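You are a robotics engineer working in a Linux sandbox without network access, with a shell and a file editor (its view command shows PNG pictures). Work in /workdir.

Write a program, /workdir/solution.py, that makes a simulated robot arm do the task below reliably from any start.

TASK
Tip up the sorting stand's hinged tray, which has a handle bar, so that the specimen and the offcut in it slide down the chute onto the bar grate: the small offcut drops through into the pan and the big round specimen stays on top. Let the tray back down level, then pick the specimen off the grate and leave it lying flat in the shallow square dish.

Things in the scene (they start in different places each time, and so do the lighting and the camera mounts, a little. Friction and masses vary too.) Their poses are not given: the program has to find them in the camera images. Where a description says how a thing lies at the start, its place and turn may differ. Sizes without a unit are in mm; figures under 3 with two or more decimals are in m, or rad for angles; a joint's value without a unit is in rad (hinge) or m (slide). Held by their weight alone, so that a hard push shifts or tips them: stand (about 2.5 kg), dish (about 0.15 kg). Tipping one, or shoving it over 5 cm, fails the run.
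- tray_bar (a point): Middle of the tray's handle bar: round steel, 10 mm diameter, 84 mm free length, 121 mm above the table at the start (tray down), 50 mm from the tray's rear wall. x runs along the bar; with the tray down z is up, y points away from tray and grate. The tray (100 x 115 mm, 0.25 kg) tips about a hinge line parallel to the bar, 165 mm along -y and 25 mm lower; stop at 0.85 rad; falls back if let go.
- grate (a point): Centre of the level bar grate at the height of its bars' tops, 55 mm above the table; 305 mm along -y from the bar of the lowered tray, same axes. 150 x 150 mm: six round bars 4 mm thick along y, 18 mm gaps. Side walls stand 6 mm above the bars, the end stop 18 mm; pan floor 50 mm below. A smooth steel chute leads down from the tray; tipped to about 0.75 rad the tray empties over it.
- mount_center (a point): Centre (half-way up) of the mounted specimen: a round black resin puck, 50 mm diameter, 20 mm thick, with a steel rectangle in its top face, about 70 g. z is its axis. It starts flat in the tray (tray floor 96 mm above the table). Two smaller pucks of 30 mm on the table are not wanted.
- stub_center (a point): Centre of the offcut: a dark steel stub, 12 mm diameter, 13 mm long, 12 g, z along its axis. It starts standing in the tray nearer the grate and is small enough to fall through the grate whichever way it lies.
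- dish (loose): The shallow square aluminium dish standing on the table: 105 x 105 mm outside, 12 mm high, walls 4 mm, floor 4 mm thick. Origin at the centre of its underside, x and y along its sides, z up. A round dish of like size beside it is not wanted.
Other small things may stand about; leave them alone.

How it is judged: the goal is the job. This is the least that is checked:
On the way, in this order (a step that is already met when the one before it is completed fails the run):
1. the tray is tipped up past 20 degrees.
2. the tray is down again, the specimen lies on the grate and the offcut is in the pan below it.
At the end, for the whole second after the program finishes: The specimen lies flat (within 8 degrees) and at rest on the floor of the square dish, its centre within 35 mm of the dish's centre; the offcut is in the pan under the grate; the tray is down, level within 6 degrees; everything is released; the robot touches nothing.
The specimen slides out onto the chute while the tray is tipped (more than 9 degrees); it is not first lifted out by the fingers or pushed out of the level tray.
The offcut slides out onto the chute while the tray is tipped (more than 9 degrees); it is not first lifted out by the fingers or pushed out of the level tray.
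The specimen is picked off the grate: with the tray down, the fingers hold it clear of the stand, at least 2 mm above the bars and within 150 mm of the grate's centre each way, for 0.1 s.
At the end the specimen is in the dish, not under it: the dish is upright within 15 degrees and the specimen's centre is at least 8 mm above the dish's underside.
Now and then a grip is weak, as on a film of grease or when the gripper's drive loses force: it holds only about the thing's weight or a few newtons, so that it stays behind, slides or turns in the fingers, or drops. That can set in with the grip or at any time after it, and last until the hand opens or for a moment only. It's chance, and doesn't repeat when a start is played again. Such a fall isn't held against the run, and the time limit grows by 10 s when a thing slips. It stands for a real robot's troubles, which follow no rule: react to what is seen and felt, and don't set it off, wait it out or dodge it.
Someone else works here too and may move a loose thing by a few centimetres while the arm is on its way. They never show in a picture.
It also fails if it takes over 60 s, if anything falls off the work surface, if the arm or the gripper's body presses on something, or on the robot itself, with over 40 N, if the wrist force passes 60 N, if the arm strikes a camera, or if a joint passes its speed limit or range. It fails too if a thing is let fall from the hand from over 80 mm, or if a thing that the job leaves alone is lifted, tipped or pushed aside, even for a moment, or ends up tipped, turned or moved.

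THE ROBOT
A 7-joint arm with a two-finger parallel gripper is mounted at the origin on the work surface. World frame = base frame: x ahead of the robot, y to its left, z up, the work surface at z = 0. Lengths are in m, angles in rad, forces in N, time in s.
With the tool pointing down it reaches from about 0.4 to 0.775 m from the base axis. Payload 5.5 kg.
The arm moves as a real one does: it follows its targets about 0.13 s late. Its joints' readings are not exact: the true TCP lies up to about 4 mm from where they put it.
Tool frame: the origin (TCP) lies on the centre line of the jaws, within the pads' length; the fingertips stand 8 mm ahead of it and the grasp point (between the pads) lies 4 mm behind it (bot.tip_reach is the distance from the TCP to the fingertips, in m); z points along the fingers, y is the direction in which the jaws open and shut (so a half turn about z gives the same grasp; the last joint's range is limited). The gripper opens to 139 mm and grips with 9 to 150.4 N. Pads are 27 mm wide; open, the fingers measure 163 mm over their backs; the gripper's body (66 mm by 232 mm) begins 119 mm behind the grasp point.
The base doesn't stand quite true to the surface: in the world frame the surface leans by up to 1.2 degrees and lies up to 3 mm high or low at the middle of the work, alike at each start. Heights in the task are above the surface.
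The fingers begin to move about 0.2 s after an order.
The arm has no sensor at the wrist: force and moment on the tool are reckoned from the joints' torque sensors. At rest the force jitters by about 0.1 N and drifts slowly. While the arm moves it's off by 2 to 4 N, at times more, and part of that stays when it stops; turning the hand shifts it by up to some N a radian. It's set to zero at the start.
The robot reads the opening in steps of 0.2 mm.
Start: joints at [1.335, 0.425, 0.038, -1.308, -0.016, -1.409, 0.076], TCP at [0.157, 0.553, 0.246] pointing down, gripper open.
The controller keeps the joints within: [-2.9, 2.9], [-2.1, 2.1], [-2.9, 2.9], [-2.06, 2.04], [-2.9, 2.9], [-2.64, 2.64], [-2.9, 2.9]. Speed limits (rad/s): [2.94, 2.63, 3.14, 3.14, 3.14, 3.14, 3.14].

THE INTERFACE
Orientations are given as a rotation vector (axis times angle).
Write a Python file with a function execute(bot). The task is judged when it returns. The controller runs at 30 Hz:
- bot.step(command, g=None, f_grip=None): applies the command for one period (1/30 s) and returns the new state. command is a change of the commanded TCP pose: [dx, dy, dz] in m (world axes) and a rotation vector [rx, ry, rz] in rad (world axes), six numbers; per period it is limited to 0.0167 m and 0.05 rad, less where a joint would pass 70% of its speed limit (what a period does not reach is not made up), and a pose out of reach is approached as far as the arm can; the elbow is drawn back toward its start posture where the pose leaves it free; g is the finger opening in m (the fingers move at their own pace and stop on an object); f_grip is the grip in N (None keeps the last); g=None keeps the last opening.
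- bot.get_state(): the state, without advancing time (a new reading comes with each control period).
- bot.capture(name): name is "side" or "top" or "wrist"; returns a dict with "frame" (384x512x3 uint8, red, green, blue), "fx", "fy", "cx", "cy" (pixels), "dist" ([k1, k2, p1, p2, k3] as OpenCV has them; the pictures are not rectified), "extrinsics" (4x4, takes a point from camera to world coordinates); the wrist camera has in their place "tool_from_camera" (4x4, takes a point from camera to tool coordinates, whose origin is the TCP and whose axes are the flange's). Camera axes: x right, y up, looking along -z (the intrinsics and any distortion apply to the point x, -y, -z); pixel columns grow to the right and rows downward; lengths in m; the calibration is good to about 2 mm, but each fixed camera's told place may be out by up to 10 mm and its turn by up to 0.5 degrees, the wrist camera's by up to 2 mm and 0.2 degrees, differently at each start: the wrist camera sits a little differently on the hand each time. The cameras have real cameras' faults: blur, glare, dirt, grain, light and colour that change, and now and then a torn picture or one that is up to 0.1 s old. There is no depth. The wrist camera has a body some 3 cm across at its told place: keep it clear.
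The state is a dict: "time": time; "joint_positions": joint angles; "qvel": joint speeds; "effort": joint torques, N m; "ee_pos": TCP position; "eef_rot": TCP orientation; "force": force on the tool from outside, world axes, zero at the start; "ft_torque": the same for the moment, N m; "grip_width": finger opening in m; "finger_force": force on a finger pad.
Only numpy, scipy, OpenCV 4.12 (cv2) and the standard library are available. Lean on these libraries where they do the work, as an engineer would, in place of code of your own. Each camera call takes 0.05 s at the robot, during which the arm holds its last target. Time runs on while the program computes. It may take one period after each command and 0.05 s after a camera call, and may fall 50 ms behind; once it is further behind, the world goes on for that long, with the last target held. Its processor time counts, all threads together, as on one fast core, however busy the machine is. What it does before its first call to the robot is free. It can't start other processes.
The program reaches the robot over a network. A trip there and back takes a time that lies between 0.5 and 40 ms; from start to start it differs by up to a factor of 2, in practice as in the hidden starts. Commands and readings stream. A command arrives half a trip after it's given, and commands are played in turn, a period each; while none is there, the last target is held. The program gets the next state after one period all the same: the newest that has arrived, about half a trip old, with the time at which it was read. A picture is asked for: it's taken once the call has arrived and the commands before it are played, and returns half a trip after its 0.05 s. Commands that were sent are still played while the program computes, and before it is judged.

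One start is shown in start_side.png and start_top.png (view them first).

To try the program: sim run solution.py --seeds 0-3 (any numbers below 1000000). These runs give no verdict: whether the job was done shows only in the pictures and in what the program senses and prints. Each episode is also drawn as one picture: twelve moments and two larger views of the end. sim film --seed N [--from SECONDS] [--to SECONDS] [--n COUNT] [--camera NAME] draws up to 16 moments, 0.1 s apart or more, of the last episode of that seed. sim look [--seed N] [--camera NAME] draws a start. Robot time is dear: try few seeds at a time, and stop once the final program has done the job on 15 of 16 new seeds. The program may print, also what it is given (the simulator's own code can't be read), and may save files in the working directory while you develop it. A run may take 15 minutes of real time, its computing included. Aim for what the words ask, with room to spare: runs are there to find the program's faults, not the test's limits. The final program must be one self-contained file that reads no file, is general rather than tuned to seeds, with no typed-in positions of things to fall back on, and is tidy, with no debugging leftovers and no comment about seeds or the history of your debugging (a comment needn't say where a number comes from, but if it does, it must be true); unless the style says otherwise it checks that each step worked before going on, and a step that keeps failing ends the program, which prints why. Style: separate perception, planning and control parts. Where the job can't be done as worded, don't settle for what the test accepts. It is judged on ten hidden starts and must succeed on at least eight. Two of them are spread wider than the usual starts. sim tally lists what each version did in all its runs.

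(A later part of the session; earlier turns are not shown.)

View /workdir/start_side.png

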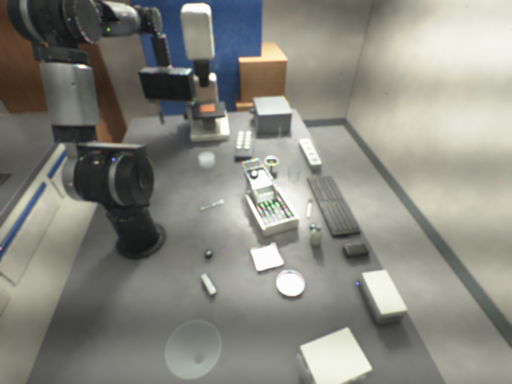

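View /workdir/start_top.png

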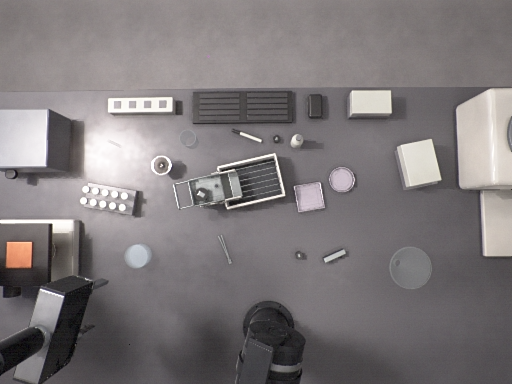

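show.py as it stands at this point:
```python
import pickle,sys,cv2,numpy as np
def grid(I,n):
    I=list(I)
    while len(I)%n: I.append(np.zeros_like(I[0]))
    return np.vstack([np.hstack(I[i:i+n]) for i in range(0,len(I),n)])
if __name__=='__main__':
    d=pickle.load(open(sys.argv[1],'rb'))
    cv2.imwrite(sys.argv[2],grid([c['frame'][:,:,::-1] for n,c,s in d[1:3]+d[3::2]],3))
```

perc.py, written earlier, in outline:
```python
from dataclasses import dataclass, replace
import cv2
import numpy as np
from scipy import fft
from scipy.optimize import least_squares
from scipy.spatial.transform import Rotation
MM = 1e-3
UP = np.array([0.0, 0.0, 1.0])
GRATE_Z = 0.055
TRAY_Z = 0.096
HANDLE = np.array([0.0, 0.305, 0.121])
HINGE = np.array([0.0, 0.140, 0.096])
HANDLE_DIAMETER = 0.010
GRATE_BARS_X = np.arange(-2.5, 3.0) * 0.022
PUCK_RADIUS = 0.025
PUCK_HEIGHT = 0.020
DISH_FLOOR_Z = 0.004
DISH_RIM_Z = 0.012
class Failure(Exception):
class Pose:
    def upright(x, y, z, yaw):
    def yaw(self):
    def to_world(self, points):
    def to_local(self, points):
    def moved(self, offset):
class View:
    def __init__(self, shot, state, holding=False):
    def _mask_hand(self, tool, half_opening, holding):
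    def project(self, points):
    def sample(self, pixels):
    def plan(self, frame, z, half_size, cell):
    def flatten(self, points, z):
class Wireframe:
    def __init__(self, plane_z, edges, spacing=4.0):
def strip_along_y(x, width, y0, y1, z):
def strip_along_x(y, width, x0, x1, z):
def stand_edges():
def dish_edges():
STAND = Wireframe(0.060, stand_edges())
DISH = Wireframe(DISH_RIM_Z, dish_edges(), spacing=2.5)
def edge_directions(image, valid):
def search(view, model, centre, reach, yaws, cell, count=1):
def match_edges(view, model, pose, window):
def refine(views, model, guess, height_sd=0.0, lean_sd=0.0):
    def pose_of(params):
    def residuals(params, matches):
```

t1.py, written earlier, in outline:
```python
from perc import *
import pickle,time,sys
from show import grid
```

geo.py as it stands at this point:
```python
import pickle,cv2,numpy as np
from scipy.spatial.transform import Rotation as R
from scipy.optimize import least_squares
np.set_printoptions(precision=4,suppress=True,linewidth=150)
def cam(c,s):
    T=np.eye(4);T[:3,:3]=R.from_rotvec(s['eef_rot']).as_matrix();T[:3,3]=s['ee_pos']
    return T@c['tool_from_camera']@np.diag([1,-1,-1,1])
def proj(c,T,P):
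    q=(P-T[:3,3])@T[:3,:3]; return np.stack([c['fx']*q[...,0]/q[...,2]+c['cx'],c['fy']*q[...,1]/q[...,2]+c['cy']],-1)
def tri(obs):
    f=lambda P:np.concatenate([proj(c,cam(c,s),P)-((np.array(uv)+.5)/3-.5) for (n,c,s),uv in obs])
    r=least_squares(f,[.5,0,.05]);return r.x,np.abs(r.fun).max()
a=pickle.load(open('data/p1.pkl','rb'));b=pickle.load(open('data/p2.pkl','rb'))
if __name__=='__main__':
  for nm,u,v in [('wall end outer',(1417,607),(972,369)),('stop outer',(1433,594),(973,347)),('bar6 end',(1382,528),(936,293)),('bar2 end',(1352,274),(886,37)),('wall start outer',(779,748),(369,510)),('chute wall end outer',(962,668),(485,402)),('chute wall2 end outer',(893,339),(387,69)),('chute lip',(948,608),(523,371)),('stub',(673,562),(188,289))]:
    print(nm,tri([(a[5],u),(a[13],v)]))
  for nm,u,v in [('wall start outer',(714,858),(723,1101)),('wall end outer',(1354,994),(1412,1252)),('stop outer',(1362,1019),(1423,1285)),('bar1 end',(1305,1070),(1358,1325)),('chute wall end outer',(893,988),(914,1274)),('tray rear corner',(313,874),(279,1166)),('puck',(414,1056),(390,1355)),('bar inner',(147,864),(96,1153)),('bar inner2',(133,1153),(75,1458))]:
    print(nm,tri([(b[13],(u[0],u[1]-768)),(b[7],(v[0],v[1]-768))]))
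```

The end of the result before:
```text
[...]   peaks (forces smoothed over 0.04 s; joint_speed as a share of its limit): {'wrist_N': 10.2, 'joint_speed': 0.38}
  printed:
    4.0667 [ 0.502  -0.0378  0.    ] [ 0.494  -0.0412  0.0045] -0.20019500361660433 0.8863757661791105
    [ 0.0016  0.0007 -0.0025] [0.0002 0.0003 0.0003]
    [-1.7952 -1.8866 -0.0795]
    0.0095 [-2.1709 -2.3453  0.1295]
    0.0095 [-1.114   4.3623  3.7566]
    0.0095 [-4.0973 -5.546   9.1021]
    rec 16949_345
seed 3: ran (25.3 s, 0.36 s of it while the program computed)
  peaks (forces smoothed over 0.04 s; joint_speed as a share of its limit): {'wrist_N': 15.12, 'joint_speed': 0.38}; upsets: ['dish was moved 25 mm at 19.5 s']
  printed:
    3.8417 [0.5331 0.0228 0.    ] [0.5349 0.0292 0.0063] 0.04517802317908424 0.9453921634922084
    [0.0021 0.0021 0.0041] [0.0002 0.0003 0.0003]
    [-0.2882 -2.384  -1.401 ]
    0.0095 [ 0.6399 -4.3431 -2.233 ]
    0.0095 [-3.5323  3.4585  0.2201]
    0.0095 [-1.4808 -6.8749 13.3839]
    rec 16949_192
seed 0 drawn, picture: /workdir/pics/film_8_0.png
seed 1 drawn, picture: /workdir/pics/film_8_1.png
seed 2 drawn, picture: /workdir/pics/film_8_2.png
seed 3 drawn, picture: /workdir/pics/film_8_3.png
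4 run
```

```bash
cd /workdir; cat > v.py <<'E'
import pickle,sys,cv2,numpy as np
from show import grid
I=[]
for t in sys.argv[3:]:
    sh,log=pickle.load(open(f'data/r{t}.pkl','rb'))
    W=[c['frame'][:256,:,::-1] for n,c,s in sh if n=='wrist']
    I+=[W[i] for i in eval(sys.argv[1])]
cv2.imwrite('m.png',grid(I,int(sys.argv[2])))
E
python3 v.py "[1,4,-3,-2,-1,0]" 3 16948_913 16949_342 ; cp m.png m1.png;  python3 v.py "[1,4,-3,-2,-1,0]" 3 16949_345 16949_192
python3 -c "
import pickle,numpy as np
np.set_printoptions(precision=4,suppress=True,linewidth=170)
sh,log=pickle.load(open('data/r16949_342.pkl','rb'))
cum=np.cumsum([l[0][:3] for l in log],0)+sh[0][2]['ee_pos']
for l,c in list(zip(log,cum))[130:520:5]: s=l[3];print(round(s['time'],2),s['ee_pos'],(s['ee_pos']-c)*1000,s['force'].round(1),s['grip_width'],round(s['finger_force'],1),l[1])
"
```

View /workdir/m1.png

View /workdir/m.png

```text
5.04 [0.499  0.381  0.1743] [-2.4262 -4.9352  0.3369] [-3.   2.6 -0.2] 0.04503 0.0 None
5.21 [0.5008 0.3858 0.1735] [-0.671  -0.158  -0.4339] [-3.   0.8  1.3] 0.04503 0.0 None
5.38 [0.5019 0.3863 0.1753] [0.4493 0.3456 1.3024] [-3.7  0.6  0.7] 0.04503 0.0 None
5.54 [0.5022 0.3865 0.1751] [0.7593 0.5624 1.1372] [-3.4  0.3  0.7] 0.04503 0.0 None
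5.71 [0.5018 0.3863 0.1744] [0.3677 0.3617 0.4444] [-4.2  0.2  0.7] 0.04503 0.0 None
5.88 [0.5017 0.3863 0.1743] [0.25   0.3487 0.3643] [-4.3 -0.   1. ] 0.04503 0.0 None
6.04 [0.5016 0.3863 0.1743] [0.203  0.3107 0.3054] [-4.4  0.1  1.1] 0.04503 0.0 None
6.21 [0.5016 0.3863 0.1742] [0.1781 0.293  0.2797] [-4.5  0.1  1. ] 0.04503 0.0 None
6.43 [0.5016 0.3863 0.1743] [0.1743 0.3192 0.872 ] [-4.7  0.4  1.1] 0.04503 0.0 None
6.6 [0.5018 0.3864 0.1728] [0.3812 0.472  5.6927] [-3.2  0.5  1.2] 0.04503 0.0 None
6.77 [0.5021 0.3866 0.1663] [ 0.6096  0.6465 10.6647] [-3.2 -0.1  2.2] 0.04503 0.0 None
6.93 [0.5016 0.3864 0.153 ] [ 0.1843  0.4206 10.6811] [-1.8  0.8  1.2] 0.04503 0.0 None
7.1 [0.5013 0.3863 0.1392] [-0.1042  0.3495  8.3759] [-4.  -0.2  0.9] 0.04503 0.0 None
7.27 [0.5013 0.3863 0.129 ] [-0.1142  0.3151  4.4329] [-3.8 -0.2  0.6] 0.04503 0.0 None
7.43 [0.5016 0.3859 0.1246] [ 0.1119 -0.0187  0.6011] [-4.  -0.1  1. ] 0.04503 0.0 None
7.6 [0.5017 0.3862 0.124 ] [0.2106 0.2369 0.0788] [-4.3  0.3  1.4] 0.04503 0.0 None
7.77 [0.5015 0.3861 0.1237] [ 0.1061  0.1722 -0.2508] [-3.6  0.2  1.9] 0.04503 0.0 None
7.93 [0.5015 0.3861 0.1235] [ 0.0179  0.1609 -0.46  ] [-3.4 -0.   1.7] 0.04503 0.0 None
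8.17 [0.5016 0.3863 0.1241] [0.1575 0.3044 0.1641] [-3.   0.2  1.9] 0.04503 0.0 0
8.33 [0.5016 0.3863 0.1242] [0.1892 0.3082 0.2685] [-3.   0.2  1.8] 0.04503 0.0 None
8.5 [0.5018 0.3854 0.1242] [ 0.3813 -0.5446  0.2175] [ -1.8 -17.8  -0.3] 0.011210000000000001 5.6 None
8.67 [0.502  0.3858 0.1242] [ 0.5808 -0.1863  0.212 ] [-2.9 -2.4  0.1] 0.0095 20.0 None
8.9 [0.502  0.3858 0.1242] [ 0.5469 -0.0162 -0.443 ] [-2.6 -3.8 -1.5] 0.0095 20.0 None
9.07 [0.5016 0.386  0.1249] [ 0.0643  0.5003 -1.9101] [-1.3 -2.  -2.2] 0.0095 20.0 None
9.23 [0.5012 0.3856 0.1274] [-0.3593  0.7377 -2.8075] [-1.6 -2.1 -2.9] 0.0095 20.0 None
9.4 [0.5013 0.3849 0.1314] [-0.3958  1.0207 -3.5522] [-3.7 -1.8 -4.2] 0.0095 20.0 None
9.57 [0.5015 0.3839 0.1364] [-0.4288  1.3653 -4.3201] [-3.6 -2.1 -3.6] 0.0095 20.0 None
9.73 [0.5019 0.3825 0.1426] [-0.3536  1.8802 -4.9476] [-4.2 -1.1 -2.9] 0.0095 20.0 None
9.9 [0.5024 0.3806 0.1496] [-0.3708  2.4447 -5.4393] [-5.8 -0.6 -4.5] 0.0095 20.0 None
10.07 [0.5029 0.3781 0.1573] [-0.4591  3.0311 -5.8225] [-4.4 -0.5 -3.6] 0.0095 20.0 None
10.23 [0.5035 0.375  0.1655] [-0.561   3.6287 -5.9934] [-5.   0.5 -3.9] 0.0095 20.0 None
10.4 [0.5043 0.3713 0.1739] [-0.6581  4.2551 -5.9984] [-5.3  2.  -1.9] 0.0095 20.0 None
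10.57 [0.5053 0.367  0.1823] [-0.678   4.7915 -5.7985] [-5.8  4.6 -1.4] 0.0095 20.0 None
10.73 [0.5065 0.3621 0.1906] [-0.572   5.089  -5.4238] [-4.2  5.2  0.3] 0.0095 20.0 None
10.9 [0.5077 0.3564 0.1983] [-0.4775  4.7991 -5.0329] [-3.6  5.7  0.5] 0.0095 20.0 None
11.07 [0.5089 0.3507 0.2053] [-0.5244  4.5938 -4.5646] [-4.   6.4  0.6] 0.0095 20.0 None
11.23 [0.5101 0.3452 0.2118] [-0.4673  4.3777 -3.8959] [-5.6  4.8  1.3] 0.0095 20.0 None
11.4 [0.5113 0.3398 0.2174] [-0.3167  3.9297 -3.1721] [-4.8  6.2  2.4] 0.0095 20.0 None
11.57 [0.5123 0.335  0.2222] [-0.2422  3.4259 -2.416 ] [-4.9  6.2  2.5] 0.0095 20.0 None
11.73 [0.5132 0.3307 0.226 ] [-0.1275  2.7267 -1.6841] [-5.7  6.3  1.8] 0.0095 20.0 None
11.9 [0.514  0.3272 0.2289] [ 0.0827  1.9237 -0.9467] [-5.8  5.1  3. ] 0.0095 20.0 None
12.07 [0.5146 0.3247 0.2309] [ 0.2323  1.0704 -0.2888] [-5.3  4.   3.7] 0.0095 20.0 None
12.23 [0.5149 0.3233 0.232 ] [0.4194 0.2664 0.3742] [-5.7  5.4  3.6] 0.0095 20.0 None
12.4 [0.5149 0.3232 0.2321] [0.4443 0.0863 0.5107] [-5.2  4.2  3.1] 0.0095 20.0 None
12.57 [0.5149 0.3233 0.2321] [0.4245 0.1845 0.4674] [-5.   3.2  2.2] 0.0095 20.0 None
12.73 [0.5149 0.3233 0.232 ] [0.407  0.2538 0.3826] [-4.5  2.9  1.7] 0.0095 20.0 None
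12.9 [0.5148 0.3233 0.232 ] [0.365  0.2803 0.3837] [-2.7  3.7  1.2] 0.0095 20.0 None
13.19 [0.5147 0.3232 0.232 ] [0.2419 0.1191 0.422 ] [-2.3  3.3  1.9] 0.0095 20.0 None
13.36 [0.5145 0.3234 0.2318] [ 0.4855 -1.6892  1.8007] [-2.4  3.2  2.5] 0.0095 20.0 None
13.53 [0.5142 0.3249 0.2306] [ 1.2032 -4.7315  4.3839] [-3.1  0.1  0.5] 0.0095 20.0 None
13.69 [0.513  0.3306 0.2257] [ 1.4762 -5.7074  5.5547] [-3.9  0.5  0.7] 0.0095 20.0 None
13.86 [0.5113 0.3383 0.2185] [ 1.5869 -6.0539  6.6816] [-3.6  0.4 -0.1] 0.0095 20.0 None
14.03 [0.5096 0.3467 0.2095] [ 1.6896 -6.405   8.1751] [-2.7 -1.1 -0.3] 0.0095 20.0 None
14.19 [0.5078 0.3553 0.1986] [ 1.6723 -6.2743  9.3917] [-0.6 -1.1 -0.4] 0.0095 20.0 None
14.36 [0.5061 0.3634 0.1862] [ 1.5434 -5.6786 10.1073] [-2.  -2.2 -1.6] 0.0095 20.0 None
14.53 [0.5044 0.3705 0.1729] [ 1.074  -4.6992 10.1223] [-1.6 -3.2 -1.7] 0.0095 20.0 None
14.69 [0.5029 0.3766 0.1596] [ 0.4207 -3.1515  9.4242] [-1.5 -4.1 -0.8] 0.0095 20.0 None
14.86 [0.502  0.3811 0.1475] [ 0.1086 -1.792   8.1707] [-3.  -3.4 -1.4] 0.0095 20.0 None
15.03 [0.5017 0.3837 0.1373] [ 0.0918 -1.0355  6.3507] [-2.7 -5.1 -0.7] 0.0095 20.0 None
15.19 [0.5016 0.3852 0.1298] [ 0.1375 -0.4354  4.0964] [-2.8 -4.1 -0.5] 0.0095 20.0 None
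15.36 [0.5029 0.3858 0.127 ] [ 1.4282 -0.1699  3.0256] [-3.3 -6.7 17.5] 0.0095 20.0 None
15.53 [0.5031 0.3859 0.126 ] [ 1.6953 -0.0998  2.0107] [-3.5 -6.7 18.5] 0.0095 20.0 None
15.69 [0.5032 0.3859 0.126 ] [ 1.7133 -0.1074  2.0081] [-3.9 -6.7 18.1] 0.0095 20.0 0.045
15.86 [0.5032 0.3859 0.126 ] [ 1.7208 -0.1051  2.0237] [-4.3 -6.4 17.4] 0.0095 20.0 None
16.02 [0.5023 0.3868 0.1246] [0.826  0.8041 0.6517] [-4.1 -0.5  0.9] 0.03952 0.0 None
16.19 [0.502  0.3868 0.1242] [0.5257 0.8293 0.2497] [-3.9 -0.8  1.1] 0.044840000000000005 0.0 None
16.36 [0.5019 0.3868 0.1242] [ 0.4616  0.8779 -2.0752] [-3.9 -0.8  1. ] 0.04503 0.0 None
16.52 [0.4999 0.3852 0.1285] [ -1.5296  -0.743  -19.5866] [-3.2  0.9 -2.7] 0.04503 0.0 None
16.69 [0.5002 0.387  0.154 ] [ -1.208    1.0681 -21.2068] [-3.  -0.5 -0.9] 0.04503 0.0 None
16.86 [0.5014 0.3877 0.179 ] [ 0.0015  1.6948 -4.9684] [-2.7  2.1  0.7] 0.04503 0.0 0.139
17.02 [0.5012 0.3855 0.1844] [ 0.716  12.3717 -5.835 ] [-3.1  1.4 -0.2] 0.04503 0.0 None
17.19 [0.4986 0.3663 0.1913] [  0.8061  28.8424 -16.2106] [-2.7  4.3 -3.2] 0.07904 0.0 None
17.36 [0.497  0.3261 0.2133] [  2.9535  38.4678 -18.4902] [-2.2  2.5 -1.4] 0.1273 0.0 None
17.52 [0.4939 0.2749 0.2396] [  3.7485  39.6997 -17.6645] [-3.9  1.3 -0.5] 0.13832 0.0 None
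17.69 [0.4905 0.2238 0.265 ] [  3.5102  31.2268 -12.9299] [-3.3  0.5 -0.9] 0.13870000000000002 0.0 None
17.86 [0.4877 0.185  0.2839] [ 2.422  15.1171 -5.045 ] [-2.8 -0.2  1. ] 0.13870000000000002 0.0 None
18.02 [0.4862 0.1685 0.2912] [1.0827 0.7123 1.1968] [-3.9 -0.   0.2] 0.13870000000000002 0.0 None
18.19 [0.4853 0.168  0.2906] [0.1807 0.1674 0.6144] [-2.7  0.1  0.5] 0.13870000000000002 0.0 None
```

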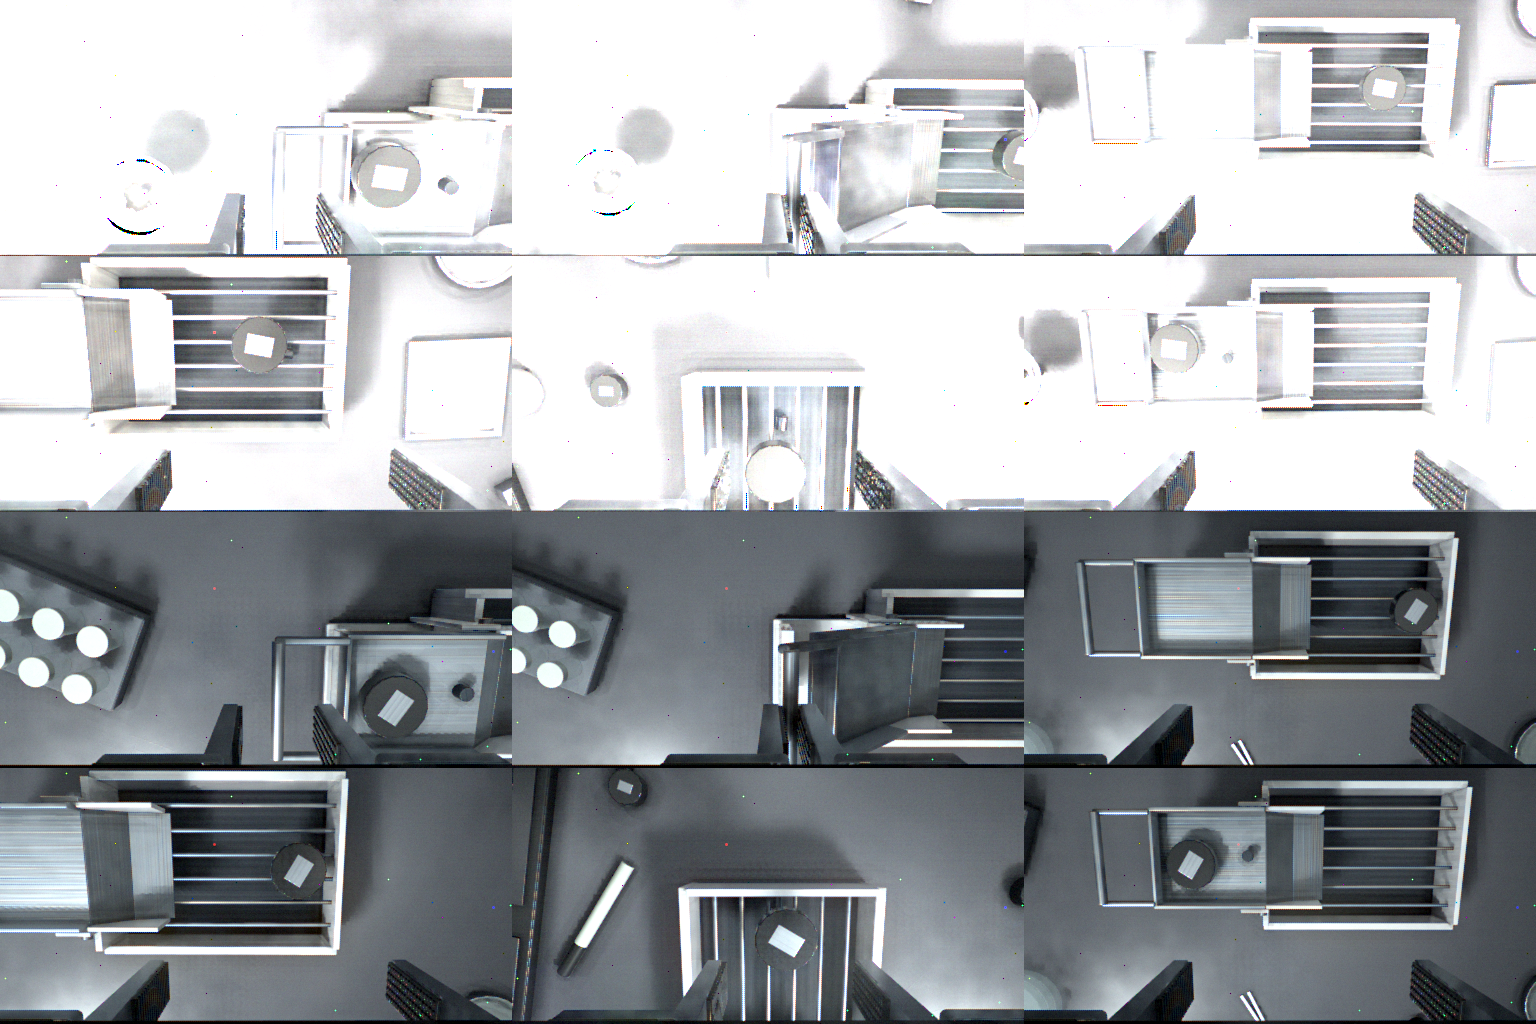

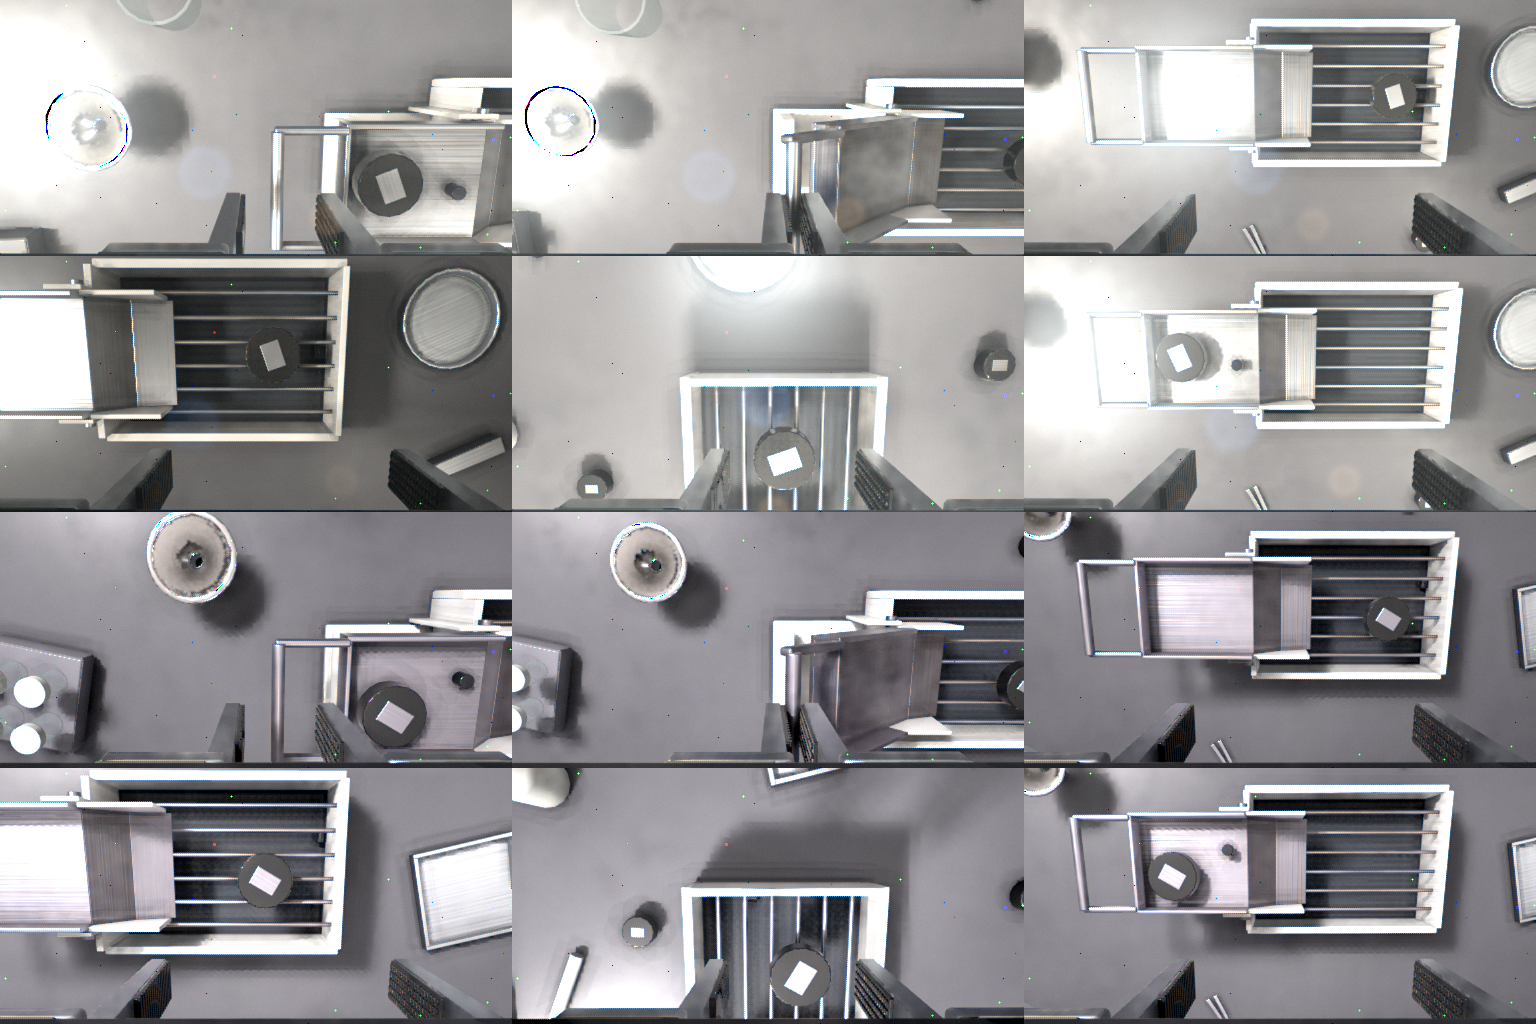

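```bash
cd /workdir; mkdir -p looks; for s in $(seq 10 57); do for c in top wrist; do f=$(sim look --seed $s --camera $c | sed 's/picture: //'); mv $f looks/${c}_$s.png; done; done
python3 -c "
import cv2,numpy as np
from show import grid
cv2.imwrite('m1.png',grid([cv2.resize(cv2.imread(f'looks/wrist_{s}.png'),None,fx=.37,fy=.37,interpolation=cv2.INTER_AREA) for s in range(10,58)],8))"
cat > t3.py <<'E'
from perc import *
import pickle,time
from t1 import draw
from show import grid
d=pickle.load(open('data/p2.pkl','rb'))
def dish_edges2():
    return [e for s in (-1,1) for e in strip_along_y(50.5*s,4,-46,46,12)+strip_along_x(50.5*s,4,-46,46,12)]
ims=[]
for s in range(10,58):
    c=dict(d[0][1]);c['frame']=cv2.imread(f'looks/top_{s}.png')[:,:,::-1].copy();v=View(c,None)
    t=time.time()
    P=[refine([v],STAND,p) for p in search(v,STAND,np.array([.55,.05,0]),(.25,.45),np.radians(np.arange(0,360,4)),.004,2)]
    ss=[np.nanmean(support(v,STAND,p)) for p in P]
    D=[refine([v],DISH,p) for p in search(v,DISH,np.array([.55,0,0]),(.28,.65),np.radians(np.arange(0,90,5)),.003,8)]
    ds=np.array([np.nan_to_num(support(v,DISH,p)) for p in D]); o=np.argsort(-ds.min(1))
    print(s,P[0].pos.round(2),round(P[0].yaw,2),np.round(ss,2),o[0],D[o[0]].pos.round(2),ds.min(1)[o[:3]].round(2),D[o[1]].pos.round(2),round(time.time()-t,2))
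    ims.append(draw(v,[(STAND,P[0]),(DISH,D[o[0]])],1,384)[90:260,140:396])
cv2.imwrite('m.png',grid(ims,6))
E
python3 t3.py
```

View /workdir/m.png

View /workdir/m1.png

```text
10 [ 0.5 -0.1  0. ] -0.17 [0.95 0.52] 0 [ 0.71 -0.18  0.  ] [0.98 0.81 0.78] [0.54 0.61 0.  ] 0.55
11 [ 0.54 -0.09  0.  ] -0.21 [0.86 0.48] 0 [ 0.55 -0.33  0.  ] [0.59 0.53 0.45] [0.58 0.09 0.  ] 0.46
12 [ 0.54 -0.05  0.  ] -0.15 [0.94 0.57] 0 [ 0.51 -0.41  0.  ] [0.92 0.45 0.44] [0.59 0.23 0.  ] 0.46
13 [ 0.56 -0.1   0.  ] -0.08 [0.94 0.59] 0 [ 0.59 -0.42  0.  ] [0.98 0.94 0.64] [0.58 0.09 0.  ] 0.46
14 [0.56 0.05 0.  ] 0.19 [0.95 0.55] 0 [ 0.71 -0.2   0.  ] [0.94 0.67 0.57] [0.53 0.62 0.  ] 0.46
15 [ 0.46 -0.04  0.  ] -0.22 [0.94 0.53] 0 [ 0.56 -0.39  0.  ] [0.97 0.66 0.59] [ 0.47 -0.04  0.  ] 0.47
16 [ 0.58 -0.12  0.  ] -0.04 [0.92 0.53] 0 [ 0.65 -0.35  0.  ] [0.98 0.78 0.49] [0.48 0.62 0.  ] 0.47
17 [ 0.57 -0.11  0.  ] -0.05 [0.89 0.53] 0 [ 0.46 -0.35  0.  ] [0.99 0.77 0.67] [0.53 0.63 0.  ] 0.46
18 [ 0.59 -0.05  0.  ] -0.21 [0.89 0.54] 0 [ 0.56 -0.31  0.  ] [0.96 0.66 0.65] [ 0.55 -0.09  0.  ] 0.46
19 [0.55 0.03 0.  ] -0.2 [0.92 0.51] 0 [ 0.44 -0.17  0.  ] [0.99 0.6  0.44] [0.6  0.23 0.  ] 0.45
20 [0.54 0.04 0.  ] 0.04 [0.93 0.53] 0 [ 0.54 -0.38  0.  ] [0.97 0.55 0.42] [0.55 0.18 0.  ] 0.46
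21 [ 0.52 -0.01  0.  ] -0.17 [0.95 0.53] 0 [ 0.52 -0.25  0.  ] [0.83 0.76 0.6 ] [0.48 0.64 0.  ] 0.46
22 [0.57 0.04 0.  ] 0.1 [0.92 0.72] 0 [ 0.61 -0.44  0.  ] [0.95 0.73 0.69] [0.5 0.6 0. ] 0.46
23 [ 0.61 -0.01  0.  ] -0.19 [0.96 0.52] 0 [ 0.55 -0.26  0.  ] [0.99 0.63 0.53] [0.53 0.64 0.  ] 0.47
24 [ 0.59 -0.08  0.  ] 0.0 [0.94 0.54] 0 [ 0.38 -0.41  0.  ] [0.98 0.75 0.55] [0.6  0.11 0.  ] 0.46
25 [0.53 0.02 0.  ] -0.02 [0.97 0.7 ] 0 [ 0.55 -0.31  0.  ] [0.98 0.67 0.55] [0.51 0.63 0.  ] 0.46
26 [0.58 0.05 0.  ] 0.11 [0.95 0.51] 0 [ 0.55 -0.22  0.  ] [0.99 0.54 0.52] [0.28 0.5  0.  ] 0.45
27 [ 0.56 -0.16  0.  ] -0.09 [0.97 0.54] 0 [ 0.51 -0.34  0.  ] [0.96 0.7  0.59] [0.54 0.63 0.  ] 0.45
28 [ 0.47 -0.09  0.  ] -0.22 [0.97 0.52] 0 [ 0.63 -0.28  0.  ] [0.99 0.7  0.59] [0.5  0.62 0.  ] 0.45
29 [ 0.52 -0.14  0.  ] -0.07 [0.92 0.55] 1 [ 0.53 -0.36  0.  ] [0.99 0.93 0.67] [0.53 0.05 0.  ] 0.46
30 [ 0.43 -0.11  0.  ] 0.09 [0.87 0.52] 0 [ 0.59 -0.37  0.  ] [0.98 0.78 0.38] [0.46 0.57 0.  ] 0.46
31 [0.58 0.03 0.  ] -0.02 [0.94 0.67] 0 [ 0.47 -0.26  0.  ] [0.97 0.44 0.42] [0.57 0.09 0.  ] 0.46
32 [0.59 0.04 0.  ] -0.04 [0.88 0.56] 0 [ 0.61 -0.26  0.  ] [0.98 0.79 0.47] [0.61 0.24 0.  ] 0.46
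33 [0.57 0.03 0.  ] -0.11 [0.88 0.53] 0 [ 0.53 -0.31  0.  ] [0.98 0.39 0.35] [0.57 0.09 0.  ] 0.46
34 [ 0.5 -0.   0. ] 0.07 [0.91 0.53] 0 [ 0.44 -0.29  0.  ] [0.99 0.42 0.3 ] [0.49 0.28 0.  ] 0.46
35 [ 0.59 -0.05  0.  ] 0.26 [0.9  0.49] 0 [ 0.52 -0.39  0.  ] [0.98 0.77 0.69] [0.48 0.57 0.  ] 0.47
36 [ 0.59 -0.04  0.  ] -0.04 [0.95 0.63] 0 [ 0.54 -0.34  0.  ] [0.98 0.74 0.73] [0.51 0.64 0.  ] 0.46
37 [0.56 0.05 0.  ] 0.14 [0.87 0.51] 0 [ 0.52 -0.4   0.  ] [0.99 0.87 0.7 ] [0.53 0.24 0.  ] 0.5
38 [ 0.45 -0.04  0.  ] 0.07 [0.95 0.53] 0 [ 0.56 -0.29  0.  ] [0.99 0.74 0.44] [0.54 0.63 0.  ] 0.47
39 [0.44 0.07 0.  ] -0.07 [0.93 0.49] 0 [ 0.63 -0.11  0.  ] [0.97 0.51 0.32] [0.46 0.27 0.  ] 0.47
40 [ 0.46 -0.06  0.  ] -0.19 [0.96 0.56] 0 [ 0.55 -0.34  0.  ] [0.99 0.77 0.64] [0.5  0.13 0.  ] 0.5
41 [ 0.62 -0.03  0.  ] 0.19 [0.89 0.55] 0 [ 0.57 -0.33  0.  ] [0.99 0.82 0.75] [0.51 0.58 0.  ] 0.52
42 [ 0.53 -0.03  0.  ] 0.09 [0.94 0.56] 0 [ 0.55 -0.39  0.  ] [0.95 0.7  0.69] [0.53 0.63 0.  ] 0.51
43 [ 0.45 -0.05  0.  ] 0.18 [0.84 0.5 ] 0 [ 0.36 -0.34  0.  ] [0.98 0.87 0.59] [0.52 0.65 0.  ] 0.49
44 [ 0.58 -0.03  0.  ] 0.28 [0.98 0.56] 0 [ 0.64 -0.33  0.  ] [0.96 0.74 0.69] [0.53 0.15 0.  ] 0.53
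45 [ 0.6  -0.01  0.  ] 0.18 [0.85 0.51] 0 [ 0.6  -0.38  0.  ] [0.98 0.84 0.73] [0.51 0.64 0.  ] 0.52
46 [0.62 0.08 0.  ] 0.11 [0.93 0.49] 0 [ 0.56 -0.3   0.  ] [0.99 0.49 0.47] [0.66 0.14 0.  ] 0.61
47 [0.51 0.1  0.  ] -0.15 [0.96 0.63] 4 [0.51 0.64 0.  ] [0.64 0.6  0.51] [ 0.73 -0.22  0.  ] 0.57
48 [0.48 0.07 0.  ] 0.09 [0.94 0.52] 0 [ 0.65 -0.26  0.  ] [0.99 0.69 0.48] [0.47 0.27 0.  ] 0.59
49 [0.51 0.07 0.  ] 0.1 [0.98 0.49] 0 [ 0.64 -0.34  0.  ] [0.98 0.47 0.31] [0.5  0.36 0.  ] 0.51
50 [0.61 0.07 0.  ] 0.26 [0.88 0.52] 0 [ 0.35 -0.39  0.  ] [0.98 0.7  0.59] [0.5  0.58 0.  ] 0.53
51 [0.55 0.01 0.  ] -0.13 [0.95 0.49] 0 [ 0.38 -0.35  0.  ] [0.98 0.66 0.49] [0.51 0.64 0.  ] 0.55
52 [ 0.44 -0.    0.  ] -0.22 [0.9  0.54] 0 [ 0.49 -0.29  0.  ] [0.99 0.69 0.56] [0.48 0.58 0.  ] 0.52
53 [0.6  0.06 0.  ] 0.27 [0.92 0.56] 0 [ 0.53 -0.22  0.  ] [0.95 0.8  0.35] [0.5 0.6 0. ] 0.54
54 [ 0.63 -0.07  0.  ] 0.08 [0.89 0.5 ] 0 [ 0.55 -0.26  0.  ] [0.98 0.58 0.57] [0.63 0.05 0.  ] 0.54
55 [ 0.58 -0.05  0.  ] -0.12 [0.94 0.52] 0 [ 0.49 -0.4   0.  ] [0.98 0.82 0.74] [0.52 0.6  0.  ] 0.51
56 [0.57 0.08 0.  ] 0.17 [0.91 0.55] 0 [ 0.65 -0.22  0.  ] [0.98 0.82 0.76] [0.49 0.6  0.  ] 0.53
57 [ 0.53 -0.11  0.  ] -0.04 [0.92 0.51] 0 [ 0.65 -0.39  0.  ] [0.99 0.77 0.75] [0.5  0.59 0.  ] 0.56
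```

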